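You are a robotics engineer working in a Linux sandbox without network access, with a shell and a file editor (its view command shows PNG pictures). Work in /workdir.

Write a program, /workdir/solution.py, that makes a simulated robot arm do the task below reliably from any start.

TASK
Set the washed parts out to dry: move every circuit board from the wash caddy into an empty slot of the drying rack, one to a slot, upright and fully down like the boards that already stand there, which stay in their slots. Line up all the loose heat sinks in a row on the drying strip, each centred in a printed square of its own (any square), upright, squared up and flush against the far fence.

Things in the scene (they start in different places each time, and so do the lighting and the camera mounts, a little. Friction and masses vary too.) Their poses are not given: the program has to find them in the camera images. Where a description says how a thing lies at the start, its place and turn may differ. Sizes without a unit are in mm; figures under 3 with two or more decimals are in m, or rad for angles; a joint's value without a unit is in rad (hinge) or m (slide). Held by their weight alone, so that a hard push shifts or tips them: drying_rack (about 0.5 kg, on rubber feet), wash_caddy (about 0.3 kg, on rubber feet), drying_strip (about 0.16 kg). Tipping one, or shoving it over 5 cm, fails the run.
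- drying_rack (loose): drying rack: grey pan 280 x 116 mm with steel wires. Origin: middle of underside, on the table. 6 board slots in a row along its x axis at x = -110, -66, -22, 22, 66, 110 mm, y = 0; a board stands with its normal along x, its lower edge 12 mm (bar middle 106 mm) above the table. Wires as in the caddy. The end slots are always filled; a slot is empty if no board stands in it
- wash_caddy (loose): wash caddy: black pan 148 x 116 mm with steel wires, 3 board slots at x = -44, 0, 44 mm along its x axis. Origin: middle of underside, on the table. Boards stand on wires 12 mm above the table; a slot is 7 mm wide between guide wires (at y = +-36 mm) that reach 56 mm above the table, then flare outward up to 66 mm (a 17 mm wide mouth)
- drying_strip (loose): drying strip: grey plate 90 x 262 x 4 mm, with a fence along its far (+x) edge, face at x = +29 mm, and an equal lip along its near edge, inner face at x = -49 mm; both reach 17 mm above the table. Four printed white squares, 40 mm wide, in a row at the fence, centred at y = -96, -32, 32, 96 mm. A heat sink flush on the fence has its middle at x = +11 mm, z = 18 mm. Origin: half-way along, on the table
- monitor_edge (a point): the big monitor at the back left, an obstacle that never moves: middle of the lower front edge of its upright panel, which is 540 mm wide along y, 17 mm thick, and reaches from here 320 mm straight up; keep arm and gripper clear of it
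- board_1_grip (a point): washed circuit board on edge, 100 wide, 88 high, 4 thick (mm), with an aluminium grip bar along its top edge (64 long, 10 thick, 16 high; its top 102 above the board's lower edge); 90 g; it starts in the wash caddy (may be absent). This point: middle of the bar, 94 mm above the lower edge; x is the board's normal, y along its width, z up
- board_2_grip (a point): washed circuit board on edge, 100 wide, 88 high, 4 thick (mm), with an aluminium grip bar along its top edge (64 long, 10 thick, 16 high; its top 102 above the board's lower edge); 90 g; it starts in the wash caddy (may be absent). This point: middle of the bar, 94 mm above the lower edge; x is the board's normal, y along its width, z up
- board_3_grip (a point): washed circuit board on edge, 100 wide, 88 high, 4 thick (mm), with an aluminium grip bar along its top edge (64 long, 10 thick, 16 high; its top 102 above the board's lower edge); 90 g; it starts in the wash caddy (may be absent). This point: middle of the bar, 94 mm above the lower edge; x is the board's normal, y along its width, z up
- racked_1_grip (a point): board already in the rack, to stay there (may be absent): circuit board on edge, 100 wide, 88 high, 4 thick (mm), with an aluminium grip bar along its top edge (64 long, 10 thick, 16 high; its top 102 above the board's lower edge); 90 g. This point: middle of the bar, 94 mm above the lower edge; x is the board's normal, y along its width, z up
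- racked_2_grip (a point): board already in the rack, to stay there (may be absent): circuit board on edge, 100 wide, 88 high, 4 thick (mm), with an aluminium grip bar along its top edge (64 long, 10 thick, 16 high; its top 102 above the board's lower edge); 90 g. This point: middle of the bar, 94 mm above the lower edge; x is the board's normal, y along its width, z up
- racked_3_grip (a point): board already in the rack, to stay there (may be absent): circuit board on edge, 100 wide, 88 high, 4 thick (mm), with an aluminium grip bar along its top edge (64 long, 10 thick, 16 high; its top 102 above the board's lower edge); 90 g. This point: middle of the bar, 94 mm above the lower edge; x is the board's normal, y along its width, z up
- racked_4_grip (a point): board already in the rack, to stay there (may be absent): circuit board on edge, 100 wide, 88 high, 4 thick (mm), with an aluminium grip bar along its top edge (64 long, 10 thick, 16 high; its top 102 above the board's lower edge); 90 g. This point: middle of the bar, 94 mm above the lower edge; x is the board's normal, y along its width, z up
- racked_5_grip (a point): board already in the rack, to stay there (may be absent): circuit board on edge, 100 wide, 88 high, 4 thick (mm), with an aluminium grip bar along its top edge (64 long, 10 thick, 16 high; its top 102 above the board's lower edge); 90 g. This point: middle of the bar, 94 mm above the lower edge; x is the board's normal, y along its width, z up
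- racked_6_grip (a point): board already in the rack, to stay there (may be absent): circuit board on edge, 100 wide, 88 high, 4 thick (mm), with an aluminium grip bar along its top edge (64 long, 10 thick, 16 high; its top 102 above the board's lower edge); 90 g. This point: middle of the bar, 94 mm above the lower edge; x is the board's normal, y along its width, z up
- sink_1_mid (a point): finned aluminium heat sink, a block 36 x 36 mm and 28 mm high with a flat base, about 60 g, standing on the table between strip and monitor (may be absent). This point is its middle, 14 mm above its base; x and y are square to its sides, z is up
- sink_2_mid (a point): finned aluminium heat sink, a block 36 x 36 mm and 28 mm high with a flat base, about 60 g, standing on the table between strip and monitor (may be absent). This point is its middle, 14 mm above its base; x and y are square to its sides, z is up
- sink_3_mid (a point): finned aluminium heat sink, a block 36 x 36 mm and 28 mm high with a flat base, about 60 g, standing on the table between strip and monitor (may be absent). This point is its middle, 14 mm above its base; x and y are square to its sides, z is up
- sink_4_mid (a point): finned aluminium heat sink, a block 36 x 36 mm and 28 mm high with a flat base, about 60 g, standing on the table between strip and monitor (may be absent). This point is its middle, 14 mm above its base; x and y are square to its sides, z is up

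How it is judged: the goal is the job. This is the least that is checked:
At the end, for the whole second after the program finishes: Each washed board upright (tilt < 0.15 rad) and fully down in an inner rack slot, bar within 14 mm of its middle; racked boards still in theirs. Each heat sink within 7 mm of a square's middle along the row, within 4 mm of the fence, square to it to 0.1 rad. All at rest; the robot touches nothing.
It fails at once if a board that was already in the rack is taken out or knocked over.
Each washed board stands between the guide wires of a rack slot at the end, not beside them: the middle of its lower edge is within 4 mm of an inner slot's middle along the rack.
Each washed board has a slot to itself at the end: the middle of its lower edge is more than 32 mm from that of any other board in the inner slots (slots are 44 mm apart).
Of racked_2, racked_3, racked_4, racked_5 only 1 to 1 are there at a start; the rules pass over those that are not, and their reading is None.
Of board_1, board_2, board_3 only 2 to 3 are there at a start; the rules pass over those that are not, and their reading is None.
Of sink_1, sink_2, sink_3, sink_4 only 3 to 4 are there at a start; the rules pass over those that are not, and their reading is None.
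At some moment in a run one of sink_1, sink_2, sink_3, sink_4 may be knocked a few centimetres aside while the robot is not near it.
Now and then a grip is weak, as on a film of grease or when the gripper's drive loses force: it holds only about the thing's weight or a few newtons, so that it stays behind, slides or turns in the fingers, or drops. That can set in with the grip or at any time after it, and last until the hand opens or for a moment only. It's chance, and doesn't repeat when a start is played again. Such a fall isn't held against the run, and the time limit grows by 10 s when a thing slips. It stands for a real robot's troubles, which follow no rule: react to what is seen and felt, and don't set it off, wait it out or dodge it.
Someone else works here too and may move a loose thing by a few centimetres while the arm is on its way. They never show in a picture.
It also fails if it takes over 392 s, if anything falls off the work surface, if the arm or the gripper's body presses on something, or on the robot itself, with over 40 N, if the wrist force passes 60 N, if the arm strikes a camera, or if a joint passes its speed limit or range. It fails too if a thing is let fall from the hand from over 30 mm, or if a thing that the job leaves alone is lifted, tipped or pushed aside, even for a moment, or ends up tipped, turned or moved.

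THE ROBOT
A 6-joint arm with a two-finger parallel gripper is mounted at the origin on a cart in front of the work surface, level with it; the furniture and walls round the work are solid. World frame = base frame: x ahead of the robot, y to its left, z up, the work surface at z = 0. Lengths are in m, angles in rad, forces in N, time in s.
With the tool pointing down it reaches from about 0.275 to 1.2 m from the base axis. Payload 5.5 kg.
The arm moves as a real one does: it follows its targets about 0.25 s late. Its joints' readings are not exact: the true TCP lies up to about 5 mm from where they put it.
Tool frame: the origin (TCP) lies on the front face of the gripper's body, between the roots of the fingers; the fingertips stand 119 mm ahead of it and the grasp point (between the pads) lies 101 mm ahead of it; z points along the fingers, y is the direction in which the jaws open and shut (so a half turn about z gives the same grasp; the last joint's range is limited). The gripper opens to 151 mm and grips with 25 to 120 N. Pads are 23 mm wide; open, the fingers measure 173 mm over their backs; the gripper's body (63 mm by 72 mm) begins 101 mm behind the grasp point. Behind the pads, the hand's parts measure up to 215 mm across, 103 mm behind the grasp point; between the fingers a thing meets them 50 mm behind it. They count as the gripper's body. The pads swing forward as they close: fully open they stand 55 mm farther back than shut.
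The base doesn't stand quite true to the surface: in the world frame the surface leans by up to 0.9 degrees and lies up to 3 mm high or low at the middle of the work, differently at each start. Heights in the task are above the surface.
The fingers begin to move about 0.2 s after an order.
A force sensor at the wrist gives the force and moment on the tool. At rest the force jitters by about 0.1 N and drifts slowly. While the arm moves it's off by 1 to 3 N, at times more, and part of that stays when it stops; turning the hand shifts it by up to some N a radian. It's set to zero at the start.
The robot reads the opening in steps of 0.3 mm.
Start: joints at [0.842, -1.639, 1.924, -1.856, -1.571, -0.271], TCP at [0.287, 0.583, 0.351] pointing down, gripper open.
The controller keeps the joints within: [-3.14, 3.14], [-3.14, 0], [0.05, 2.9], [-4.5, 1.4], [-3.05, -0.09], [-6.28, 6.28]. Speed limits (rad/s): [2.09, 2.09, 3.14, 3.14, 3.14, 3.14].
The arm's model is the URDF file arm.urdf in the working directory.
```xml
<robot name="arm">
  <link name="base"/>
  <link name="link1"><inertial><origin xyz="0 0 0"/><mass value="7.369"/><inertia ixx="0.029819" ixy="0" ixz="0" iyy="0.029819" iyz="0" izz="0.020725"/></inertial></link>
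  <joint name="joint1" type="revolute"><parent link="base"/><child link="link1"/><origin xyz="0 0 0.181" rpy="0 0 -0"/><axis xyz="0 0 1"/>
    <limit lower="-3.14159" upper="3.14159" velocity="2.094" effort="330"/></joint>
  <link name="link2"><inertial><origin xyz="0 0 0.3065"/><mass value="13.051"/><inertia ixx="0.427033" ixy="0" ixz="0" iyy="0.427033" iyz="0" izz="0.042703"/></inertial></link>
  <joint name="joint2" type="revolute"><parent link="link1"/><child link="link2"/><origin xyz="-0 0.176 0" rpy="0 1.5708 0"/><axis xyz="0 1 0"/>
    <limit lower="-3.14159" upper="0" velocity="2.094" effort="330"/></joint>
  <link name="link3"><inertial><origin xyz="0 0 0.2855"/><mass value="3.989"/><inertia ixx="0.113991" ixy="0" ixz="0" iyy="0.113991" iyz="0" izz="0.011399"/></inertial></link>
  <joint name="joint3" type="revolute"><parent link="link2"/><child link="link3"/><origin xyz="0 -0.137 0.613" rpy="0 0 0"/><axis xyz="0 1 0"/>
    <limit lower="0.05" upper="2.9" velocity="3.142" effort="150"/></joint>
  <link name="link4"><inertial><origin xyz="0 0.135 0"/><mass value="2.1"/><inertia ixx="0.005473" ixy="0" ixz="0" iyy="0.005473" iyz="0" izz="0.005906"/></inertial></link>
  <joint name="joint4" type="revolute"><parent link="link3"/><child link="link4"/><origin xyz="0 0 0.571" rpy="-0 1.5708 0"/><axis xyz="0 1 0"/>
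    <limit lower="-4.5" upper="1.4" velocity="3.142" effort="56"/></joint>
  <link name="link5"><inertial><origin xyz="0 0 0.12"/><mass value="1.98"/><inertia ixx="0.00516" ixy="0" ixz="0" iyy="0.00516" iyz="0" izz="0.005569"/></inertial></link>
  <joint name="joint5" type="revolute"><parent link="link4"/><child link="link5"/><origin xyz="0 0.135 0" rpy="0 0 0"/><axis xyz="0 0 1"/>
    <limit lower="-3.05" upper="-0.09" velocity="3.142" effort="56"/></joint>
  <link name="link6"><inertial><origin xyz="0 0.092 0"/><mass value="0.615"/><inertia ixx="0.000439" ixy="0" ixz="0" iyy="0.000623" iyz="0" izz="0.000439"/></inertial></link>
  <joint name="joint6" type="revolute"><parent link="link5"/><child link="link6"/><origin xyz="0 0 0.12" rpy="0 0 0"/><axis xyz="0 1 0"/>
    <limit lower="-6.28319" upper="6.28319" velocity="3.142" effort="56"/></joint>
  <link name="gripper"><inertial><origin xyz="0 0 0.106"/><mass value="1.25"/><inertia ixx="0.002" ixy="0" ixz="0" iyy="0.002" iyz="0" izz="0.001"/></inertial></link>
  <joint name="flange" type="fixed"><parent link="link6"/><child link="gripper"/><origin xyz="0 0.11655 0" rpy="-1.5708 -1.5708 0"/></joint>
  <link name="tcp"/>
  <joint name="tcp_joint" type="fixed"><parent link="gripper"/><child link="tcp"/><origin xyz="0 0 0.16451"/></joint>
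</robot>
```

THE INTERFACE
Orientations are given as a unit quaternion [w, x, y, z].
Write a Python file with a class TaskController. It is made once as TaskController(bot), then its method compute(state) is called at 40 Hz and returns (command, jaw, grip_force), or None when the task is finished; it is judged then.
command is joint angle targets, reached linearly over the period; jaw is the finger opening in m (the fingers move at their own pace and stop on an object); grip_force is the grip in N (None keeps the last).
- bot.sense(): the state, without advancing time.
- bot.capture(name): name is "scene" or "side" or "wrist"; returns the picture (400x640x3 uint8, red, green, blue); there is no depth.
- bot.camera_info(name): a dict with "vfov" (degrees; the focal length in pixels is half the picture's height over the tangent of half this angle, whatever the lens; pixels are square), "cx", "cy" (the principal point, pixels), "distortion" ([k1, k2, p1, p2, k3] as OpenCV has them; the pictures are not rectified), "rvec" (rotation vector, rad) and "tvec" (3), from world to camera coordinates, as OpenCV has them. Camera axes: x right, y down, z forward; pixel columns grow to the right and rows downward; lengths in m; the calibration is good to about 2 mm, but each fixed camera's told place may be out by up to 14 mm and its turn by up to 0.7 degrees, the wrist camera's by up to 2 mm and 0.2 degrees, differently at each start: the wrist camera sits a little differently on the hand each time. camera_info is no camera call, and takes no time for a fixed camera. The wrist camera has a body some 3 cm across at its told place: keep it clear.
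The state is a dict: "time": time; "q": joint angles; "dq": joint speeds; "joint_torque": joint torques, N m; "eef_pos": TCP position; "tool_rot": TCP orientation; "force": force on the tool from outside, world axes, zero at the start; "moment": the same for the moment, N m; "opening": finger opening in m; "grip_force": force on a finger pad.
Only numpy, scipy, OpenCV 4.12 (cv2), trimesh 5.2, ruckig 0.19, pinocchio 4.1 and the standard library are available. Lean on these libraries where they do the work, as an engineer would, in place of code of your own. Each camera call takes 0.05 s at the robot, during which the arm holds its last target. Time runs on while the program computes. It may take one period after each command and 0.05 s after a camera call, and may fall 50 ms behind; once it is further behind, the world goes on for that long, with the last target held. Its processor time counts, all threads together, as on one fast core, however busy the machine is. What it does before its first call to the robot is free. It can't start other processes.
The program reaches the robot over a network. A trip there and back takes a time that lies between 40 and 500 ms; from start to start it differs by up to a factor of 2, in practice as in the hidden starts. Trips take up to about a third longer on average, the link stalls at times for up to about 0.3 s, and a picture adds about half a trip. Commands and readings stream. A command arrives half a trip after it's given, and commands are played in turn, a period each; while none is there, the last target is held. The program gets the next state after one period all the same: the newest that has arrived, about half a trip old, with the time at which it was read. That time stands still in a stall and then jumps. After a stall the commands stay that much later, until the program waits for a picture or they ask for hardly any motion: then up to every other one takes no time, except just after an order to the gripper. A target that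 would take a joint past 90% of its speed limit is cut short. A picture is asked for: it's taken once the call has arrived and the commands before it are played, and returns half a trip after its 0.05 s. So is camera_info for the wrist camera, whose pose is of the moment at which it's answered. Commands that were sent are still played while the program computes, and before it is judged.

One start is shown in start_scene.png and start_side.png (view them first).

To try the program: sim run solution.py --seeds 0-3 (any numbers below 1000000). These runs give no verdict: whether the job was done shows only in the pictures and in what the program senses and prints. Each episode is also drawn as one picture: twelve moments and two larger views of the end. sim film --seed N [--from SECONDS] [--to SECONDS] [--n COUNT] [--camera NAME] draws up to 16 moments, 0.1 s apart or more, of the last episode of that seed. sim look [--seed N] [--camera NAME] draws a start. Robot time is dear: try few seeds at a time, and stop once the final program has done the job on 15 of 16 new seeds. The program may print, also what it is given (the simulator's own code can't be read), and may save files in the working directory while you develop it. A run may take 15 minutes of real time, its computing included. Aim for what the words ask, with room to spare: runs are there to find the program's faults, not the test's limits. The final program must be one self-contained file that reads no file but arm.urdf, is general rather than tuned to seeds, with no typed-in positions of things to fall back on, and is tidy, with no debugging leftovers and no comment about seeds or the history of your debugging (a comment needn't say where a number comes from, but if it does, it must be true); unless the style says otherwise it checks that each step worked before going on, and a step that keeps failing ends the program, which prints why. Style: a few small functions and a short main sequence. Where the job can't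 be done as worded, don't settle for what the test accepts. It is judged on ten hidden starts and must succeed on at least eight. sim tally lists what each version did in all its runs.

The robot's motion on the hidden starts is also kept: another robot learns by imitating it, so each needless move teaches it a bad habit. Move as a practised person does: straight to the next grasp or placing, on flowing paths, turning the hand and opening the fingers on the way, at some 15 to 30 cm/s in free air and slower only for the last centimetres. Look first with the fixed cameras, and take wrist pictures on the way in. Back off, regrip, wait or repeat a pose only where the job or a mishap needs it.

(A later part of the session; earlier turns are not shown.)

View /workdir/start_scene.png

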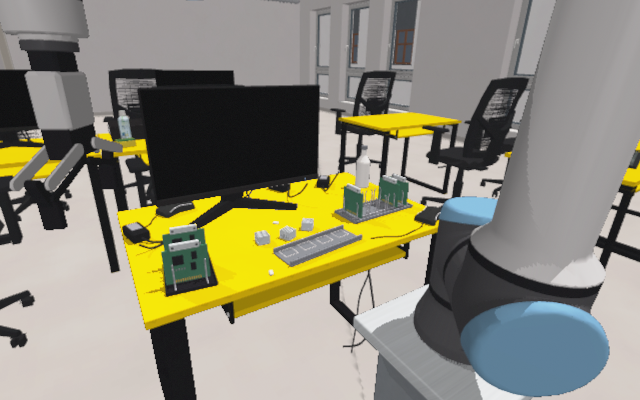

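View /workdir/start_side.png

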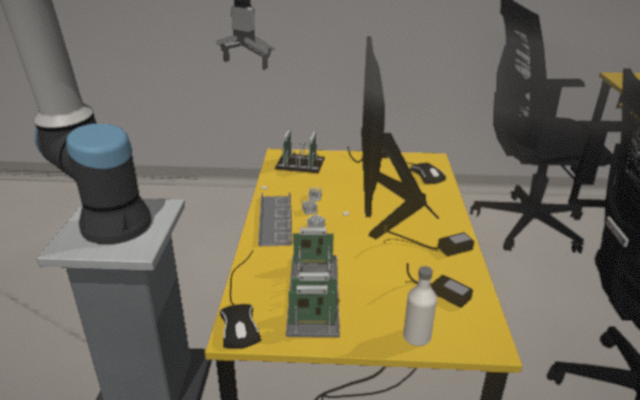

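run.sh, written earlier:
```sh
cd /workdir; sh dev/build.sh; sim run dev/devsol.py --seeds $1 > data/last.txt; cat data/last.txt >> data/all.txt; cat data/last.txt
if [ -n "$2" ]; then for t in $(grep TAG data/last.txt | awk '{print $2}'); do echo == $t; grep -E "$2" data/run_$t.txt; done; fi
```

```bash
cd /workdir; wc -l src/*.py; cat src/a_geom.py src/b_vision.py
```

```bash
cd /workdir; cat src/c_world.py src/d_arm.py
```

```bash
cd /workdir; cat src/e_plan.py src/f_task.py
```

```bash
cd /workdir; cat dev/run.sh dev/hooks.py dev/lib.py dev/views.py dev/t4.py dev/trace.py; ls . dev data | head -120
```

View /workdir/start_scene.png

```text
  168 src/a_geom.py
  208 src/b_vision.py
  389 src/c_world.py
  111 src/d_arm.py
  117 src/e_plan.py
  343 src/f_task.py
 1336 total
"""Set the washed parts out to dry: boards from caddy to rack, heat sinks onto the strip.

Things are modelled as sets of boxes, whose edges are fitted to the pictures.  The
fixed cameras give rough places; one wrist picture on the way in to each grasp or
placing gives the exact one.  The main sequence is job(), at the end of the file.
Poses are 4 x 4 matrices; lengths are in metres unless a box() is being drawn.
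"""
import itertools
from collections import namedtuple

import cv2
import numpy as np
import pinocchio as pin
from scipy.ndimage import uniform_filter1d

cv2.setNumThreads(1)
MM = 1e-3
DT = 1 / 40
QUARTER = np.pi / 2


class Mishap(Exception):
    """A step did not work; the job looks again and carries on."""


class Failure(Exception):
    """The job cannot be finished; the message says why."""


# ---------------------------------------------------------------- poses and boxes

def pose(x=0.0, y=0.0, z=0.0, rx=0.0, ry=0.0, rz=0.0):
    """A pose from a position and a rotation vector."""
    T = np.eye(4)
    T[:3, :3], T[:3, 3] = pin.exp3(np.array([rx, ry, rz], float)), (x, y, z)
    return T


inv = np.linalg.inv


def apply(T, points):
    return np.asarray(points) @ T[:3, :3].T + T[:3, 3]


def offset(A, B):
    """Position and rotation vector of B in the frame of A."""
    D = inv(A) @ B
    return np.r_[D[:3, 3], pin.log3(D[:3, :3])]


def raised(T, height):
    return pose(z=height) @ T


def heading(T):
    return np.arctan2(T[1, 0], T[0, 0])


def apart(A, B):
    """Horizontal distance between two poses."""
    return np.linalg.norm(A[:2, 3] - B[:2, 3])


def grid(*axes):
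    return np.stack(np.meshgrid(*axes, indexing="ij"), -1).reshape(-1, len(axes))


def steps(limit, step):
    """Evenly spaced values from -limit to limit, zero among them."""
    return np.arange(-round(limit / step), round(limit / step) + 1) * step


TABLE, PCB, BLACK, GREY, METAL, WHITE, HIDDEN = range(7)
Box = namedtuple("Box", "pose half material")
CORNERS = grid((-1, 1), (-1, 1), (-1, 1))
BOX_EDGES = np.array([(i, j) for i, j in itertools.combinations(range(8), 2)
                      if np.abs(CORNERS[i] - CORNERS[j]).sum() == 2])


def box(material, xs, ys, zs):
    """A box from its extents in millimetres."""
    limits = np.sort([xs, ys, zs]) * MM
    return Box(pose(*limits.mean(1)), np.diff(limits)[:, 0] / 2, material)


def placed(shape, *poses):
    """The boxes of a shape, set down at each of the poses."""
    return [Box(T @ b.pose, b.half, b.material) for T in poses for b in shape]


def blinds(boxes, margin):
    """Enlarged boxes, behind which a fit does not look for edges."""
    return [Box(b.pose, b.half + margin, HIDDEN) for b in boxes]


def corners(boxes):
    return np.array([apply(b.pose, CORNERS * b.half) for b in boxes])


def lowest(boxes):
    return corners(boxes)[..., 2].min()


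def gap(first, second):
    """A lower bound on the distance between two sets of boxes (separating axes)."""
    (A, a), (B, b) = ((np.array([x.pose for x in boxes]), np.array([x.half for x in boxes]))
                      for boxes in (first, second))
    between = np.linalg.norm(A[:, None, :3, 3] - B[:, :3, 3], axis=2)
    i, j = np.nonzero(between - np.linalg.norm(a, axis=1)[:, None] - np.linalg.norm(b, axis=1) < 0.03)
    U, V = A[i, :3, :3].transpose(0, 2, 1), B[j, :3, :3].transpose(0, 2, 1)
    axes = np.concatenate([U, V, np.cross(U[:, :, None], V[:, None]).reshape(-1, 9, 3)], 1)
    axes /= np.linalg.norm(axes, axis=2, keepdims=True) + 1e-9
    room = (np.abs(axes @ (A[i, :3, 3] - B[j, :3, 3])[..., None])
            - np.abs(axes @ A[i, :3, :3]) @ a[i, :, None] - np.abs(axes @ B[j, :3, :3]) @ b[j, :, None])
    return room.max(1).min(initial=0.03)


# ---------------------------------------------------------------- shapes of things and hand

BOARD = [box(METAL, (-5, 5), (-32, 32), (-8, 8)),           # origin: middle of the bar
         box(PCB, (-2, 2), (-50, 50), (-94, -6))]
SINK = [box(METAL, (-18, 18), (-18, 18), (-14, -8))] + [    # origin: its middle
    box(METAL, (-18, 18), (y - 1.4, y + 1.4), (-14, 14)) for y in np.linspace(-16.6, 16.6, 6)]
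SINK_BLOCK = [box(METAL, (-18, 18), (-18, 18), (-14, 14))]
CADDY = [box(BLACK, (-76, 76), (-58, 58), (0, 8))]          # the pans with their rims
RACK = [box(GREY, (-142, 142), (-58, 58), (0, 8))]
WIRES = [box(METAL, (-13, 13), (y - 2, y + 2), (-98, -38)) for y in (-36, 36)]      # of one slot
STRIP = [box(GREY, xs, (-131, 131), (0, top))
         for xs, top in (((-49, 29), 4), ((29, 35), 17), ((-55, -49), 17))]
PRINT = [box(WHITE, xs, (y + y0, y + y1), (4, 4.2)) for y in (-96, -32, 32, 96)
         for xs, y0, y1 in (((-10, 29), -21, -19), ((-10, 29), 19, 21), ((-10.3, -8.3), -19, 19))]
MONITOR = [box(BLACK, (-12, 29), (-285, 285), (-15, 335))]  # with room for the error in its place
SURFACE = [box(TABLE, (-400, 400), (-400, 400), (-50, 0))]
CADDY_SLOTS = [pose(x * MM, 0, 0.106) for x in (-44, 0, 44)]
RACK_SLOTS = [pose(x * MM, 0, 0.106) for x in (-110, -66, -22, 22, 66, 110)]
SQUARES = [pose(0.011, y * MM, 0.018) for y in (-96, -32, 32, 96)]

GRASP = pose(z=0.101)       # from the TCP to the middle of the shut pads
TIP = 0.018                 # from there to the fingertips
DOWN = pose(rx=np.pi)       # tool pointing down, its camera towards +x
HAND_BODY = [box(HIDDEN, (-36, 36), (-38, 38), (-165, 0)), box(HIDDEN, (30, 116), (-30, 20), (-125, -85)),
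             box(HIDDEN, (-50, 50), (-50, 50), (-345, -165))]


def pad_retreat(opening):
    """How far the pads stand behind their shut place, taking their links as 80 mm long."""
    return 0.08 - np.sqrt(0.08 ** 2 - (opening / 2) ** 2)


def fingers(opening):
    """Boxes round the pads, knuckles and links, in the tool frame."""
    w, back = max(opening, 0) / 2 / MM, pad_retreat(opening) / MM
    return [box(HIDDEN, (-half, half), (side * inner, side * outer), (root - back, end - back))
            for half, inner, outer, root, end in ((11.5, w, w + 13, 83, 119), (12, w, w + 22, 58, 90),
                                                  (18, w + 3, w + 38, 30, 70), (18, 7, w + 34, -10, 45))
            for side in (1, -1)]


def hand_state(tool):
    """A tool pose as grasp point, lean and turn; the turn is pi with the camera towards the robot."""
    back = -tool[:3, 2]
    lean = np.cross((0, 0, 1), back) / np.sinc(np.arccos(min(back[2], 1)) / np.pi)
    return np.r_[(tool @ GRASP)[:3, 3], lean[:2], heading(pose(0, 0, 0, *-lean) @ tool) % (2 * np.pi)]


def tool_at(state):
    return pose(*state[:5]) @ pose(rz=state[5]) @ DOWN @ inv(GRASP)


# ---------------------------------------------------------------- pictures and edge fitting

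YELLOW, GREEN, LIGHT = range(3)
Edges = namedtuple("Edges", "points pixels normals channel sign")
Fit = namedtuple("Fit", "pose quality count")       # share of the edge points that match, and their number


class View:
    """A rectified picture with its camera's pose and the boxes that block the view.

    Of the two sets of colour channels, `kind` is nearly blind to shadows and picks
    out the right edge; `linear` then locates that edge without bias.
    """

    def __init__(self, picture, lens, camera, hand=()):
        self.eye, self.to_camera, self.hand = camera[:3, 3], inv(camera), list(hand)
        self.size = np.array(picture.shape[1::-1])
        self.focal = self.size[1] / 2 / np.tan(np.radians(lens["vfov"]) / 2)
        self.centre = np.array([lens["cx"], lens["cy"]])
        K = np.array([[self.focal, 0, lens["cx"]], [0, self.focal, lens["cy"]], [0, 0, 1]])
        maps = cv2.initUndistortRectifyMap(K, np.asarray(lens["distortion"], float), None, K,
                                           picture.shape[1::-1], cv2.CV_32FC1)
        picture = cv2.remap(picture.astype(np.float32), *maps, cv2.INTER_LINEAR, borderMode=cv2.BORDER_REPLICATE)
        picture = cv2.GaussianBlur(picture, (3, 3), 0.6)
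        self.rgb = without_glare(picture)
        r, g, b = cv2.split(picture)
        self.linear = cv2.merge([(r + g) / 2 - b, g - r, b])
        r, g, b = cv2.split(self.rgb)
        yellow = np.clip(np.minimum(((np.minimum(r, g) - b) / (r + 20) - 0.3) / 0.28, (r - 35) / 25), 0, 1)
        green = np.clip((np.minimum(g - 0.75 * r - 0.25 * b, 3 * (g - b)) / (g + 40) - 0.04) / 0.09, 0, 1)
        self.kind = cv2.merge([yellow, green * (1 - cv2.dilate(yellow, np.ones((3, 3)))), np.log(b + 30) / 0.25])
        self.slopes = {}

    def project(self, points):
        p = apply(self.to_camera, points)
        return p[..., :2] / np.maximum(p[..., 2:], 0.01) * self.focal + self.centre

    def rays(self, pixels):
        flat = (pixels - self.centre) / self.focal
        return np.c_[flat, np.ones(len(flat))] @ self.to_camera[:3, :3]

    def back_project(self, pixels, height):
        rays = self.rays(pixels)
        return self.eye + rays * (height - self.eye[2]) / np.minimum(rays[:, 2:], -1e-3)

    def contains(self, pixels):
        return np.all((pixels > 4) & (pixels < self.size - 5), -1)

    def shows(self, points):
        """Which of the points are in the picture and not behind the hand."""
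        pixels = self.project(points)
        return self.contains(pixels) & (cast(self, pixels, self.hand)[0] < 0)

    def mask(self, boxes):
        """The pixels that the boxes cover."""
        out = np.zeros(self.rgb.shape[:2], np.uint8)
        for points in corners(boxes):
            cv2.fillConvexPoly(out, cv2.convexHull(np.round(self.project(points)).astype(np.int32)), 1)
        return out > 0

    def slope(self, blur):
        """Gradients of the `kind` channels, scaled so that a full step gives one."""
        if blur not in self.slopes:
            smooth = cv2.GaussianBlur(self.kind, (0, 0), blur)
            self.slopes[blur] = [cv2.Sobel(smooth, -1, *d, scale=0.32 * blur) for d in ((1, 0), (0, 1))]
        return self.slopes[blur]


def without_glare(picture):
    """The picture less the veil that the bright table throws over it, judged by how red dark things are."""
    r, g, b = cv2.split(picture[::2, ::2])
    dark = cv2.erode(((np.minimum(r, g) - b < 0.5 * (r + 20)) & (b < 110)).astype(np.float32), np.ones((3, 3)))
    excess, weight = (cv2.GaussianBlur(a, (0, 0), 7) for a in (dark * (r * r - b * b), dark))
    veil = cv2.resize(np.maximum(excess, 0) / (weight + 0.01), picture.shape[1::-1])
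    return np.sqrt(np.maximum(picture ** 2 - veil[..., None] * np.float32([1, 0.6, 0]), np.minimum(picture, 25) ** 2))


def sample(image, pixels):
    """Bilinear values at a two-dimensional array of pixels."""
    return cv2.remap(image.astype(np.float32, copy=False), pixels.astype(np.float32), None, cv2.INTER_LINEAR)


def pixels_of(mask, step):
    return np.argwhere(mask[::step, ::step])[:, ::-1] * step


def cast(view, pixels, boxes):
    """For each pixel: which box it shows (-1: none), how deep, and whether on a face that looks up."""
    frames, half = np.array([b.pose for b in boxes]), np.array([b.half for b in boxes], np.float32)
    axes = frames[:, :3, :3].transpose(0, 2, 1)
    eye = (axes @ (view.eye - frames[:, :3, 3])[..., None]).astype(np.float32)
    rays = (axes @ view.rays(pixels).T + 1e-12).astype(np.float32)
    middle, span = -eye / rays, half[..., None] / np.abs(rays)
    enter = middle - span
    depth = enter.max(1)
    depth[(depth > (middle + span).min(1)) | (depth < 0)] = np.inf
    first, n = depth.argmin(0), np.arange(len(pixels))
    up = np.abs(axes[first, enter[first, :, n].argmax(1), 2]) > 0.7
    return np.where(np.isfinite(depth[first, n]), first, -1), depth[first, n], up


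def visible_edges(view, boxes, others=(), spacing=3.0):
    """Points on the edges of `boxes` that show, with the contrast to expect across each."""
    ends = corners(boxes)[:, BOX_EDGES].reshape(-1, 2, 3)
    along = np.diff(view.project(ends), axis=1)[:, 0]
    length = np.linalg.norm(along, axis=1) + 1e-9
    count = np.minimum(length / spacing, 50).astype(int)
    edge = np.repeat(np.arange(len(ends)), count)
    share = (np.arange(len(edge)) - (count.cumsum() - count)[edge] + 0.5) / count[edge]
    points = ends[edge, 0] + share[:, None] * (ends[edge, 1] - ends[edge, 0])
    normals = (along[:, ::-1] * (1, -1) / length[:, None])[edge]
    pixels, scene = view.project(points), [*boxes, *others, *view.hand]
    hit, depth, up = (a.reshape(2, -1) for a in
                      cast(view, np.vstack([pixels + 0.4 * normals, pixels - 0.4 * normals]), scene))
    material, own = np.array([b.material for b in scene] + [TABLE])[hit], hit == edge // len(BOX_EDGES)
    in_front = own.any(0) & (own | (depth > apply(view.to_camera, points)[:, 2] - 0.003)).all(0)
    channel = np.select([(material == TABLE).any(0), (material == PCB).any(0)], [YELLOW, GREEN], LIGHT)
    lightness = 0.7 * material + up * (material >= GREY)
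    level = np.choose(channel, [material == TABLE, material == PCB, lightness])
    sign = np.sign(level[0] - level[1])
    keep = (in_front & view.contains(pixels) & (sign != 0) & (material != HIDDEN).all(0)
            & ~(material == GREY).all(0) & ~((material == METAL).any(0) & (material == WHITE).any(0)))
    sign[((material == METAL) & ~up).any(0) & (material == GREY).any(0)] = 0        # either may be the lighter
    return Edges(*(a[keep] for a in (points, pixels, normals, channel, sign)))


def signed(contrast, sign):
    return np.where(sign == 0, 0.7 * np.abs(contrast), sign * contrast)


def match_edges(view, edges, reach):
    """Look along each edge's normal for its contrast: distance in pixels, and strength from 0 to 1."""
    line, n = steps(reach + 3, 0.5), np.arange(len(edges.pixels))
    pixels = edges.pixels[:, None] + line[:, None] * edges.normals[:, None]

    def rise(image, span):
        profile = sample(image, pixels)[n, :, edges.channel]
        return signed(np.roll(profile, -span, 1) - np.roll(profile, span, 1), edges.sign[:, None])

    contrast = rise(view.kind, 3)
    best = (np.cbrt(contrast) * np.exp(-0.5 * (line / reach) ** 2) * (np.abs(line) <= reach)).argmax(1)
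    sharp = rise(view.linear, 1) * (np.abs(line - line[best, None]) <= 2)
    weight = np.maximum(sharp - 0.4 * sharp.max(1, keepdims=True), 0) + 1e-9
    return weight @ line / weight.sum(1), np.clip((contrast[n, best] - 0.1) / 0.5, 0, 1)


def fit(view, shape, start, sigma, others=(), reaches=(5, 3, 2, 2), prior=None):
    """Fit a shape's edges to a picture, looking for them within ever fewer pixels.

    `sigma` says how far the pose may depart from `prior` in each of its six freedoms.
    """
    T, prior = start, start if prior is None else prior
    stiffness = np.diag(1 / np.square(sigma))
    for reach in reaches:
        edges = visible_edges(view, placed(shape, T), others)
        if len(edges.points) < 12:
            return Fit(start, 0.0, 0)
        distance, strength = match_edges(view, edges, reach)
        pull = np.stack([((view.project(edges.points + 1e-5 * axis) - edges.pixels) * edges.normals).sum(1)
                         for axis in T[:3, :3].T], 1) / 1e-5
        J, step, error = np.c_[pull, np.cross(apply(inv(T), edges.points), pull)], np.zeros(6), offset(prior, T)
        trust = strength * np.where((edges.channel == LIGHT) & (reach > 4), 0.2, 1)
        for scale in (1.0, 0.7, 0.5, 0.35):
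            weight = trust / (1 + ((distance - J @ step) / (scale * reach)) ** 2) ** 2
            step = np.linalg.solve(J.T * weight @ J + stiffness, J.T * weight @ distance - stiffness @ error)
        T = T @ pose(*step)
    return Fit(T, np.mean(np.sqrt(strength) * (np.abs(distance - J @ step) < 1.2)), len(distance))


def edge_scores(view, edges, points, blur):
    """How well the picture shows each edge (columns) at each set of trial points (rows)."""
    pixels, n = view.project(points), np.arange(len(edges.points))
    contrast = sum(sample(image, pixels)[:, n, edges.channel] * edges.normals[:, axis]
                   for axis, image in enumerate(view.slope(blur)))
    return np.clip(signed(contrast, edges.sign), -0.5, 1)


def search(view, shape, guesses, radius, step, others=()):
    """The best match of a shape among the guesses, each slid over a horizontal grid, and its score."""
    slides = grid(steps(radius, step), steps(radius, step), [0])
    blur = max(1, round(0.6 * step * view.focal / np.linalg.norm(guesses[0][:3, 3] - view.eye)))
    best = guesses[0], 0.0
    for T in guesses:
        edges = visible_edges(view, placed(shape, T), others, max(4.0, 2.5 * blur))
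        if len(edges.points) >= 8:
            score = np.average(edge_scores(view, edges, edges.points + slides[:, None], blur), 1,
                               np.where(edges.channel == LIGHT, 0.3, 1))
            if score.max() > best[1]:
                best = pose(*slides[score.argmax()]) @ T, score.max()
    return best


def turns(T, limit, step):
    """T turned about the vertical through its origin."""
    return [pose(*T[:3, 3], rz=angle) @ pose(*-T[:3, 3]) @ T for angle in steps(limit, step)]


def locate(view, shape, guess, radius=0.07, turn=0.3, others=()):
    """A coarse search round a guess, then a fine one."""
    rough, _ = search(view, shape, turns(guess, turn, 0.1), radius, max(0.007, radius / 16), others)
    return search(view, shape, turns(rough, 0.075, 0.025), 0.009, 0.003, others)


def support(result):
    """Matching edge points less the others: for choosing between shapes that show different edges."""
    return (2 * result.quality - 1) * result.count
```

```text


# ---------------------------------------------------------------- finding things

# How far fit() may move a thing along and about its own x, y and z.
ON_TABLE = (0.03, 0.03, 0.003, 0.005, 0.005, 0.2)
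NUDGED = (0.003, 0.003, 0.0003, 0.001, 0.001, 0.02)
IN_SLOT = (0.003, 0.01, 0.0005, 0.005, 0.04, 0.03)
STANDING = (0.01, 0.01, 0.001, 0.005, 0.005, 0.2)
ANYHOW = (0.008, 0.008, 0.008, 0.2, 0.2, 0.2)

# The ways in which a fallen thing lies on a level surface, its own top towards +y where it can be.
SINK_RESTS = [pose(z=0.014), pose(z=0.018, rx=-QUARTER), pose(z=0.018, rx=-QUARTER) @ pose(rz=QUARTER),
              pose(z=0.014, rx=np.pi)]
BOARD_FLAT = pose(0, 0.045, 0.0053, rx=0.035 - QUARTER) @ pose(rz=-QUARTER)


def table_mask(view):
    """The pixels within the outline of the yellow surface within the arm's reach."""
    pixels = pixels_of(view.kind[..., YELLOW] > 0.7, 2)
    pixels = pixels[np.linalg.norm(view.back_project(pixels, 0.0), axis=1) < 1.1]
    out = np.zeros(view.rgb.shape[:2], np.uint8)
    if len(pixels) > 2:
        cv2.fillConvexPoly(out, cv2.convexHull(pixels.astype(np.int32)), 1)
    return out > 0


def green_patches(view, known=()):
    """Middle pixels of the patches of circuit board outside the known boxes, largest first."""
    green = (cv2.blur(view.kind[..., GREEN], (3, 3)) > 0.4) & ~view.mask(known)
    green = cv2.morphologyEx(green.astype(np.uint8), cv2.MORPH_OPEN, np.ones((4, 4)))
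    _, _, stats, middles = cv2.connectedComponentsWithStats(green)
    places = view.back_project(middles[1:], 0.05)
    area = stats[1:, cv2.CC_STAT_AREA] * (np.linalg.norm(places - view.eye, axis=1) / view.focal) ** 2
    order = [i for i in np.argsort(-area) if area[i] > 1.5e-4 and np.linalg.norm(places[i]) < 1.1]
    return middles[1:][order]


def find_monitor(views):
    """The panel's place: the one that is dark inside and light just outside in all the views."""
    def outline(out):
        return np.vstack([grid([0], (-0.27 - out, 0.27 + out), (0.03, 0.1, 0.2, 0.29)),
                          grid([0], (-0.24, -0.16, 0.16, 0.24), (-out, 0.32 + out))])

    def best(places, blur):
        score = 0
        for view in views:
            dark = cv2.GaussianBlur((view.rgb.max(2) < 75).astype(np.float32), (0, 0), blur)
            inside, outside = (sample(dark, view.project(places[:, None] + points)).mean(1)
                               for points in (outline(-0.015), outline(0.015) - (0.015, 0, 0)))
            score = score + 2 * inside - outside
        return places[score.argmax()]

    rough = best(grid(np.arange(0.3, 1.2, 0.025), steps(0.6, 0.04), np.arange(0, 0.2, 0.03)), 4)
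    return pose(*best(rough + grid(*[steps(0.04, 0.005)] * 3), 1.5))


def fit_in_slot(view, slot, pan):
    """A board in a slot; it may lean a little, and stand off centre along the slot."""
    guesses = [slot @ pose(z=-0.094) @ pose(ry=lean) @ pose(0, y, 0.094)
               for lean in steps(0.05, 0.05) for y in steps(0.008, 0.008)]
    rough, _ = search(view, BOARD, guesses, 0, 0.003, pan)
    return fit(view, BOARD, rough, IN_SLOT, pan, (6, 3, 2), slot)


def slot_is_green(view, slot):
    """Whether a board's top edge shows beside its bar; None if that part is out of sight."""
    points = apply(slot, grid(steps(0.007, 0.001), (-0.044, -0.04, 0.04, 0.044), [-0.006]))
    seen = view.shows(points).reshape(-1, 4).all(0)
    green = sample(view.kind[..., GREEN], view.project(points).reshape(-1, 4, 2)).max(0)
    return green[seen].mean() > 0.6 if seen.any() else None


def find_fins(view, strip):
    """Poses on the strip's plate under the striped tops of upright heat sinks."""
    xs, ys = np.arange(-85, 66), np.arange(-160, 161)
    pixels = view.project(apply(strip, grid(xs, ys, [32]) * MM)).reshape(len(xs), len(ys), 2)
    light = sample(view.kind[..., LIGHT], pixels)
    usable = (view.kind[..., YELLOW] < 0.5) & ~view.mask(view.hand + blinds(placed(PRINT, strip), 0.001))
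    ripple = np.clip((light - cv2.GaussianBlur(light, (0, 0), 2)) / 0.12, -1, 1) * sample(usable, pixels)
    u, v = grid(steps(25, 1), steps(25, 1)).T
    angles, scores = np.arange(30) * np.pi / 30, []
    for angle in angles:
        along, across = u * np.cos(angle) + v * np.sin(angle), v * np.cos(angle) - u * np.sin(angle)
        stripes = -np.cos(2 * np.pi * across / 6.64) * (np.abs(along) < 18) * (np.abs(across) < 19.9)
        stripes = (stripes / np.abs(stripes).sum()).reshape(51, 51).astype(np.float32)
        scores.append(cv2.matchTemplate(ripple, stripes, cv2.TM_CCORR))
    scores, found = np.array(scores), []
    while scores.max() > 0.38 and len(found) < 5:
        k, i, j = np.unravel_index(scores.argmax(), scores.shape)
        note("  fins", scores.max(), xs[i + 25], ys[j + 25], angles[k])
        found.append(strip @ pose(xs[i + 25] * MM, ys[j + 25] * MM, 0.004, rz=angles[k]))
        scores[:, max(i - 32, 0):i + 33, max(j - 32, 0):j + 33] = 0
    return found


def fit_resting_sink(view, floor, rest, others):
    """Fits of a heat sink that lies in one way near the pose `floor`, for each way its fins may run."""
    ways = 2 if abs(rest[2, 2]) > 0.5 else 4
    rough, _ = search(view, SINK_BLOCK, turns(floor @ rest, 0.4 * ways, 0.2), 0.009, 0.003, others)
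    level = fit(view, placed(SINK_BLOCK, rest), rough @ inv(rest), STANDING, others, (5, 3)).pose
    fits = [fit(view, placed(SINK, rest), level @ pose(rz=angle), STANDING, others, (3, 2, 2))
            for angle in (0, QUARTER * ways / 2)]
    return [result._replace(pose=result.pose @ rest) for result in fits]


def fit_sink(view, floor, others, finned):
    """A heat sink near the pose `floor` on a level surface: upright if that fits, else tilted or fallen over."""
    if finned:      # the stripes may have been matched one fin out, and say little about the fins' ends
        guesses = [floor @ pose(x, y, 0.014) for x in steps(0.004, 0.004) for y in steps(0.00664, 0.00664)]
        best = max((fit(view, SINK, search(view, SINK, guesses[i::3], 0, 0.001, others)[0], STANDING, others, (3, 2))
                    for i in range(3)), key=lambda result: result.quality)
    else:
        best = max(fit_resting_sink(view, floor, SINK_RESTS[0], others), key=support)
    if not 0 < best.quality < (0.5 if finned else 0.7):
        return best
    fits = [] if finned else [f for rest in SINK_RESTS[1:] for f in fit_resting_sink(view, floor, rest, others)]
    for tilt, angle in itertools.product(0.3 * np.vstack([np.eye(2), -np.eye(2)]), (0, QUARTER)[:2 - finned]):
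        guess = raised(best.pose, 0.006) @ pose(0, 0, 0, *tilt) @ pose(rz=angle)
        fits.append(fit(view, SINK, search(view, SINK, [guess], 0.009, 0.003, others)[0], ANYHOW, others))
    other = max(fits, key=support)
    note("     other", best.quality, other.pose, other.quality, other.count)
    return other if other.quality > max(0.62, best.quality + 0.12) else best


def fit_fallen_board(view, pixel, table, others):
    """A board that lies or leans with its green patch near a pixel; `table` sets a pose on the table."""
    fits = []
    for lean in (0.0, 0.35, 0.7, 1.05, 1.3, QUARTER, 1.85):
        rest = pose(z=0.006 + 0.05 * abs(np.cos(lean)), rx=-lean) @ pose(z=0.05, rz=-QUARTER)
        middle = table(pose(*view.back_project(pixel[None], 0.006 + 0.05 * abs(np.cos(lean)))[0]))
        guesses = [middle @ pose(rz=angle) @ rest for angle in steps(np.pi, 0.2)]
        rough, _ = search(view, BOARD, guesses, 0.04, 0.008, others)
        fits.append(fit(view, BOARD, rough, np.multiply(ANYHOW, 2), others, (12, 8, 6, 4, 3, 2, 2)))
    best = max(fits, key=support)
    top = best.pose[:3, 2]
    level = table(pose(*apply(best.pose, (0, 0, -0.045)), rz=np.arctan2(-top[0], top[1])))
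    flat = fit(view, placed(BOARD, BOARD_FLAT), level, STANDING, others, (8, 5, 3, 2, 2))
    note("  fallen", best.pose, best.quality, "flat", flat.pose @ BOARD_FLAT, flat.quality)
    return flat._replace(pose=flat.pose @ BOARD_FLAT) if flat.quality > best.quality - 0.06 else best


def fit_held(view, shape, hand, others):
    """How a held shape (drawn in the grasp frame `hand`) has shifted, and whether it has slipped."""
    edges = visible_edges(view, placed(shape, hand), others, 2.0)
    slips = grid(steps(0.012, 0.002), np.arange(-0.004, 0.027, 0.002), steps(0.6, 0.04))
    x, y, z = apply(inv(hand), edges.points[::max(1, len(edges.points) // 150)]).T
    edges = Edges(*(a[::max(1, len(edges.points) // 150)] for a in edges))
    cos, sin = np.cos(slips[:, 2:]), np.sin(slips[:, 2:])
    points = np.stack([cos * x + sin * z + slips[:, :1], y + 0 * cos, cos * z - sin * x + slips[:, 1:2]], -1)
    score = np.average(edge_scores(view, edges, apply(hand, points), 2), 1, 0.1 + np.abs(edges.normals[:, 1]))
    firm = fit(view, shape, hand, (0.001, 0.002, 0.0002, 0.002, 0.003, 0.002), others, (6, 4, 3, 2))
    best = firm, agreement(view, placed(shape, firm.pose), others) + 0.12
    note("  held firm", pv(inv(hand) @ firm.pose), firm.quality, best[1] - 0.12)
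    for dx, dz, angle in slips[np.argsort(-score)[:40:8]] if best[1] < 0.9 else ():
        start = hand @ pose(dx, offset(hand, firm.pose)[1], dz, ry=angle)
        loose = fit(view, shape, start, (0.004, 0.001, 0.004, 0.002, 0.08, 0.002), others, (5, 3, 2))
        best = max(best, (loose, agreement(view, placed(shape, loose.pose), others)), key=lambda b: b[1])
    note("  held best", pv(inv(hand) @ best[0].pose), best[0].quality, best[1])
    return inv(hand) @ best[0].pose, best[0] is not firm


def agreement(view, boxes, others):
    """The share of matching edges, counting most those that a slip between the pads would move."""
    edges = visible_edges(view, boxes, others, 1.5)
    if len(edges.points) < 12:
        return 0.0
    distance, strength = match_edges(view, edges, 3)
    return np.average(np.sqrt(strength) * (np.abs(distance) < 2), weights=0.03 + edges.normals[:, 1] ** 2)


# ---------------------------------------------------------------- what stands where

class Fixture:
    """The caddy, the rack or the strip, with the boards in its slots (slot number -> pose)."""

    def __init__(self, name, shape, slots=(), filled=()):
        self.name, self.shape, self.slots, self.pose = name, shape, slots, np.eye(4)
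        self.boards = {i: slots[i] for i in filled}
        self.well_seen = set()

    def slot(self, i):
        return self.pose @ self.slots[i]

    def move_to(self, T):
        self.boards = {i: T @ inv(self.pose) @ board for i, board in self.boards.items()}
        self.pose = T

    def boxes(self):
        return placed(self.shape, self.pose) + placed(BOARD, *self.boards.values())

    def outline(self):
        return placed(self.boxes(), inv(self.pose))

    def wires(self):
        return placed(WIRES, *map(self.slot, range(len(self.slots))))


class World:
    """Everything that has been seen, kept up to date from each new picture."""

    def __init__(self, scene, side):
        self.caddy = Fixture("caddy", CADDY, CADDY_SLOTS, (0, 1, 2))
        self.rack = Fixture("rack", RACK, RACK_SLOTS, (0, 5))
        self.strip = Fixture("strip", STRIP)
        self.fixtures = self.caddy, self.rack, self.strip
        self.heights, self.fallen, self.sinks, self.clutter = {}, [], [], []
        self.find_fixtures(scene)
        self.monitor = find_monitor([scene, side])
        for place in self.sink_places(scene):
            T, score = search(scene, SINK_BLOCK, turns(raised(place, 0.014), 0.6, 0.3), 0.009, 0.003)
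            if score > 0.38 and self.strip.pose[0, 3] < T[0, 3] < self.monitor[0, 3]:
                self.sinks.append(T)
        self.sink_count = int(np.clip(len(self.sinks), 3, 4))
        self.board_count, self.racked_count = None, 3
        self.lost_at, self.checked = self.caddy.pose, set()

    def find_fixtures(self, scene):
        """Caddy and rack are the two groups of green; the strip lies between them."""
        places = scene.back_project(green_patches(scene), 0.05)
        if len(places) < 2:
            raise Failure("the caddy and the rack are not both in the scene picture")
        left = places[:, 1] > (places[:, 1].min() + places[:, 1].max()) / 2
        groups = [pose(*places[part].mean(0)[:2]) for part in (left, ~left)]
        caddy, rack = ([locate(scene, holder.outline(), T, 0.07, QUARTER) for T in groups]
                       for holder in (self.caddy, self.rack))
        pair = max((caddy[0], rack[1]), (caddy[1], rack[0]), key=lambda p: p[0][1] + p[1][1])
        self.caddy.move_to(pair[0][0])
        self.rack.move_to(pair[1][0])
        middle = (self.caddy.pose[:3, 3] + self.rack.pose[:3, 3]) / 2
        self.strip.move_to(locate(scene, STRIP, pose(*middle), 0.2, 0.5)[0])
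        inner = max(range(1, 5), key=lambda i: search(scene, BOARD, [self.rack.slot(i)], 0.006, 0.003,
                                                      self.rack.boxes())[1])
        self.rack.boards[inner] = self.rack.slot(inner)

    def on_table(self, T):
        """T set level on the table, a plane through the heights measured so far."""
        x, y = T[:2, 3]
        rows = [((1, p[0] - x, p[1] - y), p[2], 0.001) for p in self.heights.values()]
        rows += [((1, 0, 0), 0, 0.008), ((0, 1, 0), 0, 0.007), ((0, 0, 1), 0, 0.007)]
        A, b, sigma = (np.array(column) for column in zip(*rows))
        z, slope_x, slope_y = np.linalg.lstsq(A / sigma[:, None], b / sigma, rcond=None)[0]
        return pose(x, y, z, slope_y, -slope_x) @ pose(rz=heading(T))

    def on_strip(self, T):
        x, y, _ = apply(inv(self.strip.pose), T[:3, 3])
        return -0.052 < x < 0.032 and abs(y) < 0.131

    def floor(self, T):
        """T set level on what lies under it: the strip's plate or the table."""
        if self.on_strip(T):
            local = inv(self.strip.pose) @ T
            return self.strip.pose @ pose(*local[:2, 3], 0.004, rz=heading(local))
        return self.on_table(T)

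    def lined_up(self, sink):
        local = inv(self.strip.pose) @ sink
        square = min(SQUARES, key=lambda T: apart(T, local))
        x, y, _ = np.abs(local[:3, 3] - square[:3, 3])
        askew = abs(np.sin(2 * heading(local))) / 2
        return x < 0.0025 and y < 0.0045 and askew < 0.06 and local[2, 2] > 0.99

    def boards_missing(self):
        seen = len(self.caddy.boards) + len(self.rack.boards) + len(self.fallen)
        return 0 if self.board_count is None else self.board_count - seen

    def boxes(self, but=None):
        """The fixtures, boards and heat sinks as the cameras see them."""
        return ([b for fixture in self.fixtures for b in fixture.boxes()]
                + placed(BOARD, *(T for T in self.fallen if T is not but))
                + placed(SINK_BLOCK, *(T for T in self.sinks if T is not but)))

    def obstacles(self, near, but=None):
        return (self.boxes(but) + self.caddy.wires() + self.rack.wires() + self.clutter
                + placed(MONITOR, self.monitor) + placed(SURFACE, self.on_table(near)))

    def see_holder(self, view, holder):
        """Measure the caddy or the rack, and the boards in it."""
        cover = blinds(placed(BOARD, *self.fallen), 0.004)
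        T, _ = locate(view, holder.outline(), self.on_table(holder.pose), others=cover)
        T = fit(view, holder.shape, T, NUDGED, cover + blinds(placed(BOARD, *(T @ s for s in holder.slots)), 0.004)).pose
        fits, boards = {}, {}
        for i, slot in enumerate(holder.slots):
            fits[i], green = fit_in_slot(view, T @ slot, placed(holder.shape, T) + cover), slot_is_green(view, T @ slot)
            if fits[i].quality > (0.3 if green else 0.55) or green is None and i in holder.boards:
                boards[i] = fits[i].pose if fits[i].quality > 0.3 else T @ slot
        result = fit(view, holder.shape, T, ON_TABLE, cover + blinds(placed(BOARD, *boards.values()), 0.0015),
                     (8, 5, 3, 2, 2), self.on_table(T))
        note(holder.name, result.pose, result.quality, "was", holder.pose, [(i, round(float(f.quality), 2), slot_is_green(view, T @ holder.slots[i])) for i, f in fits.items()])
        if result.quality < 0.6:
            raise Mishap(f"the {holder.name} was not recognised")
        holder.pose, self.heights[holder.name] = result.pose, result.pose[:3, 3]
        holder.boards = {i: fit(view, BOARD, board, IN_SLOT, placed(holder.shape, holder.pose), (3, 2), holder.slot(i)).pose
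                         for i, board in boards.items()}
        holder.well_seen = {i for i in boards if fits[i].quality > 0.55}
        note("   boards", {i: pv(inv(holder.slot(i)) @ B) for i, B in holder.boards.items()})

    def see_strip(self, view):
        """Measure the strip, and the heat sinks in view."""
        fallen = blinds(placed(BOARD, *self.fallen), 0.004)
        T, _ = locate(view, STRIP, self.on_table(self.strip.pose), others=fallen)
        self.move_fixture(self.strip, T)
        cover = fallen + blinds(placed(SINK_BLOCK, *self.sinks), 0.006)
        self.move_fixture(self.strip, fit(view, STRIP, T, ON_TABLE, cover, (8, 5, 3), self.on_table(T)).pose)
        seen = self.see_sinks(view)
        result = fit(view, STRIP + PRINT, self.strip.pose, ON_TABLE, fallen + blinds(placed(SINK_BLOCK, *self.sinks), 0.003),
                     (3, 2, 2), self.on_table(self.strip.pose))
        note("strip", result.pose, result.quality, [pv(inv(result.pose) @ S) + str(self.lined_up(S)) for S in seen if self.on_strip(S)])
        if result.quality < 0.6:
            raise Mishap("the strip was not recognised")
        self.strip.pose, self.heights["strip"] = result.pose, result.pose[:3, 3]

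    def move_fixture(self, fixture, T):
        if fixture is self.strip:
            self.sinks = [T @ inv(fixture.pose) @ S if self.on_strip(S) else S for S in self.sinks]
        fixture.move_to(T)

    def see_surroundings(self, view):
        """Follow the fixtures that are partly in view, which someone may have moved."""
        for fixture in self.fixtures:
            cover = blinds(placed(BOARD, *fixture.boards.values(), *self.fallen) + fixture.wires()
                           + placed(SINK_BLOCK, *self.sinks), 0.003)
            result = fit(view, fixture.shape, fixture.pose, NUDGED, cover, (8, 4, 2))
            if result.count > 30 and result.quality < 0.6:
                T, _ = locate(view, fixture.outline(), self.on_table(fixture.pose), 0.05, 0.2)
                result = fit(view, fixture.shape, T, NUDGED, cover, (8, 4, 2))
            note("  around", fixture.name, result.quality, result.count, pv(inv(fixture.pose) @ result.pose))
            if result.count > 30 and result.quality > 0.7:
                self.move_fixture(fixture, result.pose)

    def sink_places(self, view):
        """Places on the table where a heat sink would fill grey pixels that nothing else explains."""
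        known = [b for fixture in self.fixtures for b in fixture.boxes()] + placed(BOARD, *self.fallen)
        unknown = view.mask(blinds(known, 0.002) + view.hand)
        grey = (view.kind[..., :LIGHT].max(2) < 0.5) & (view.rgb[..., 2] > 40) & table_mask(view) & ~unknown
        body = np.array([(0.014 * np.cos(a), 0.014 * np.sin(a), z)
                         for a in np.arange(8) * np.pi / 4 for z in (-0.011, 0.011)] + [(0, 0, 0)] * 2)
        places = view.back_project(pixels_of(grey, 3)[:30000], self.on_table(self.strip.pose)[2, 3] + 0.014)
        pixels, found = view.project(places[:, None] + body), []
        while len(places) and len(found) < 16:
            evidence = cv2.GaussianBlur(grey + np.float32(0.3) * unknown, (0, 0), 0.002 * view.focal / view.eye[2])
            score = sample(evidence, pixels).mean(1)
            if score.max() < 0.66:
                break
            found.append(self.floor(pose(*places[score.argmax()])))
            grey &= ~view.mask(placed(SINK_BLOCK, raised(found[-1], 0.014)))
        return found

    def see_sinks(self, view):
        """Measure the heat sinks in view, and forget those that are no longer where they were."""
        places, finned = self.sink_places(view), find_fins(view, self.strip.pose)
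        places = finned + [T for T in places if all(apart(T, other) > 0.025 for other in finned)]
        fixed = self.caddy.boxes() + self.rack.boxes() + placed(STRIP + PRINT, self.strip.pose) + placed(BOARD, *self.fallen)
        seen = []
        for i, place in enumerate(places):
            shown = view.shows(apply(place, CORNERS * (0.022, 0.022, 0.014) + (0, 0, 0.014))).mean()
            if shown < (0.85 if i < len(finned) else 0.6) or place[0, 3] > self.monitor[0, 3] + 0.02:
                continue
            neighbours = blinds(placed(SINK_BLOCK, *(raised(T, 0.014) for T in places if T is not place)), 0)
            others = [b for b in fixed + neighbours if apart(b.pose, place) < b.half.max() + 0.05]
            result = fit_sink(view, self.floor(place), others, i < len(finned))
            note("  sink", i < len(finned), result.pose, result.quality, result.count)
            if result.quality > (0.4 if i < len(finned) else 0.55) and all(apart(result.pose, T) > 0.026 for T in seen):
                seen.append(result.pose)
        unseen = [S for S in self.sinks if all(apart(S, T) > 0.035 for T in seen)
                  and (any(apart(S, T) < 0.02 for T in places) or view.shows(apply(S, CORNERS * 0.02)).mean() < 0.9)]
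        self.sinks = seen + unseen
        return seen

    def see_fallen(self, view):
        """Measure the boards in view that stand in no slot."""
        self.fallen = []
        known = self.boxes()
        for _ in range(self.boards_missing()):
            patches = green_patches(view, blinds(placed(BOARD, *self.caddy.boards.values(), *self.rack.boards.values(),
                                                        *self.fallen), 0.005))
            result = fit_fallen_board(view, patches[0], self.on_table, known) if len(patches) else None
            if result and result.quality > 0.45:
                self.fallen.append(result.pose)

    def see_clutter(self, view):
        """Take whatever else is on the table near the hand for low obstacles."""
        known = blinds(self.boxes() + self.caddy.wires() + self.rack.wires() + placed(MONITOR, self.monitor), 0.004)
        rest = (view.kind[..., YELLOW] < 0.3) & ~view.mask(known + blinds(view.hand, 0.003))
        rest = cv2.morphologyEx(rest.astype(np.uint8), cv2.MORPH_OPEN, np.ones((3, 3)))
        hand = view.hand[0].pose
        places = view.back_project(pixels_of(rest, 2), self.on_table(hand)[2, 3] + 0.006)
        cells = np.unique(np.round(places[np.linalg.norm(places[:, :2] - hand[:2, 3], axis=1) < 0.2] / 0.006), axis=0)
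        self.clutter = placed([box(HIDDEN, (-3, 3), (-3, 3), (-6, 9))], *(pose(*cell * 0.006) for cell in cells))


# ---------------------------------------------------------------- the arm

FAST, BRISK, GENTLE, SLOW = 0.28, 0.18, 0.1, 0.05       # m/s, from free air to the last centimetre
TURN_RATE = 1.5         # rad/s
LEAD = 0.12             # s: commands lead the path by this much to offset the arm's lag
CONTACT_FORCE = 9.0     # N


class Arm:
    """Motions and gripper orders, written as generators that yield once per period."""

    def __init__(self, bot):
        self.model = pin.buildModelFromUrdf("arm.urdf")
        self.bot, self.data, self.frame = bot, self.model.createData(), self.model.getFrameId("tcp")
        self.state, self.lens = bot.sense(), bot.camera_info("wrist")
        self.q = self.command = np.array(self.state["q"])
        self.mount = inv(self.tool) @ camera_pose(self.lens)
        self.jaw, self.force = self.state["opening"], 25.0
        self.grip, self.load = None, []     # the grip in use, and the held thing's boxes in the tool frame
        self.way_out = []                   # legs with which the next move has to begin

    def forward(self, q):
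        pin.framesForwardKinematics(self.model, self.data, np.asarray(q))
        return self.data.oMf[self.frame].homogeneous

    @property
    def tool(self):
        return self.forward(self.q)

    def inverse(self, T, q):
        for _ in range(2):
            jacobian = pin.computeFrameJacobian(self.model, self.data, q, self.frame)
            q = q + np.linalg.solve(jacobian, offset(self.forward(q), T))
        return q

    def plan(self, legs):
        """Joint targets along straight legs (tool pose, speed), with the corners rounded off."""
        path, start = [self.q], hand_state(self.tool)
        for tool, speed in legs:
            step = hand_state(tool) - start
            seconds = max(np.linalg.norm(step[:3]) / speed, np.linalg.norm(step[3:] * (2, 2, 1)) / TURN_RATE)
            for share in np.linspace(0, 1, int(np.ceil(seconds / DT)) + 1)[1:]:
                path.append(self.inverse(tool_at(start + share * step), path[-1]))
            start = start + step
        path = np.pad(path, ((9, 9), (0, 0)), "edge")
        for width in (13, 7):
            path = uniform_filter1d(path, width, axis=0, mode="nearest")
        if np.any(path < self.model.lowerPositionLimit + 0.02) or np.any(path > self.model.upperPositionLimit - 0.02):
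            raise Failure("a move would leave the joints' range")
        return path

    def move(self, legs, stop=lambda: False):
        """Follow the legs, braking if `stop` says so; returns whether the end was reached."""
        path, self.way_out = self.plan(self.way_out + legs), []
        speed = np.gradient(path, DT, axis=0)
        full = min(1.0, 0.75 / (np.abs(speed) / self.model.velocityLimit + 1e-9).max())
        index, rate = 0.0, full
        while index < len(path) - 1 and rate > 0:
            if rate < full or stop():
                rate = max(rate - 0.2, 0)
            index = min(index + rate, len(path) - 1)
            i = int(index)
            self.q = path[i] + (index - i) * DT * speed[i]
            self.command = self.q + LEAD * rate * speed[i]
            yield
        self.command = self.q
        return rate == full

    def hold(self, seconds, until=lambda: False):
        for _ in range(round(seconds / DT)):
            if until():
                break
            yield

    def touch(self):
        """A test for a push from below that was not there when the test was made."""
        rest = self.state["force"][2]
        return lambda: self.state["force"][2] - rest > CONTACT_FORCE

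    def dropped(self):
        return self.grip is not None and self.state["opening"] < self.grip.width - 0.005

    def look(self):
        """A wrist picture, taken as soon as the arm has caught up with its target."""
        yield from self.hold(0.15)
        picture, self.state = self.bot.capture("wrist"), self.bot.sense()
        tool = self.forward(self.state["q"])
        note("look lag %.2f" % (1000 * np.linalg.norm(tool[:3, 3] - self.tool[:3, 3])), tool)
        return View(picture, self.lens, tool @ self.mount, placed(fingers(self.state["opening"]), tool))

    def look_from(self, name):
        lens = self.bot.camera_info(name)
        return View(self.bot.capture(name), lens, camera_pose(lens))

    def close(self, width, force):
        """Close the fingers; returns whether they hold something of that width firmly."""
        self.jaw, self.force = 0.0, force
        yield from self.hold(1.5, lambda: self.state["grip_force"] > 0.7 * force
                             or self.state["opening"] < width - 0.005)
        return abs(self.state["opening"] - width) < 0.005 and self.state["grip_force"] > 0.5 * force

    def open(self, opening):
        """Open the fingers, and wait until they have let go."""
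        shut, self.jaw, self.grip, self.load = self.state["opening"], opening, None, []
        yield from self.hold(2.0, lambda: self.state["opening"] > min(shut + 0.003, opening - 0.001))


def camera_pose(lens):
    return inv(pose(*lens["tvec"], *lens["rvec"]))
```

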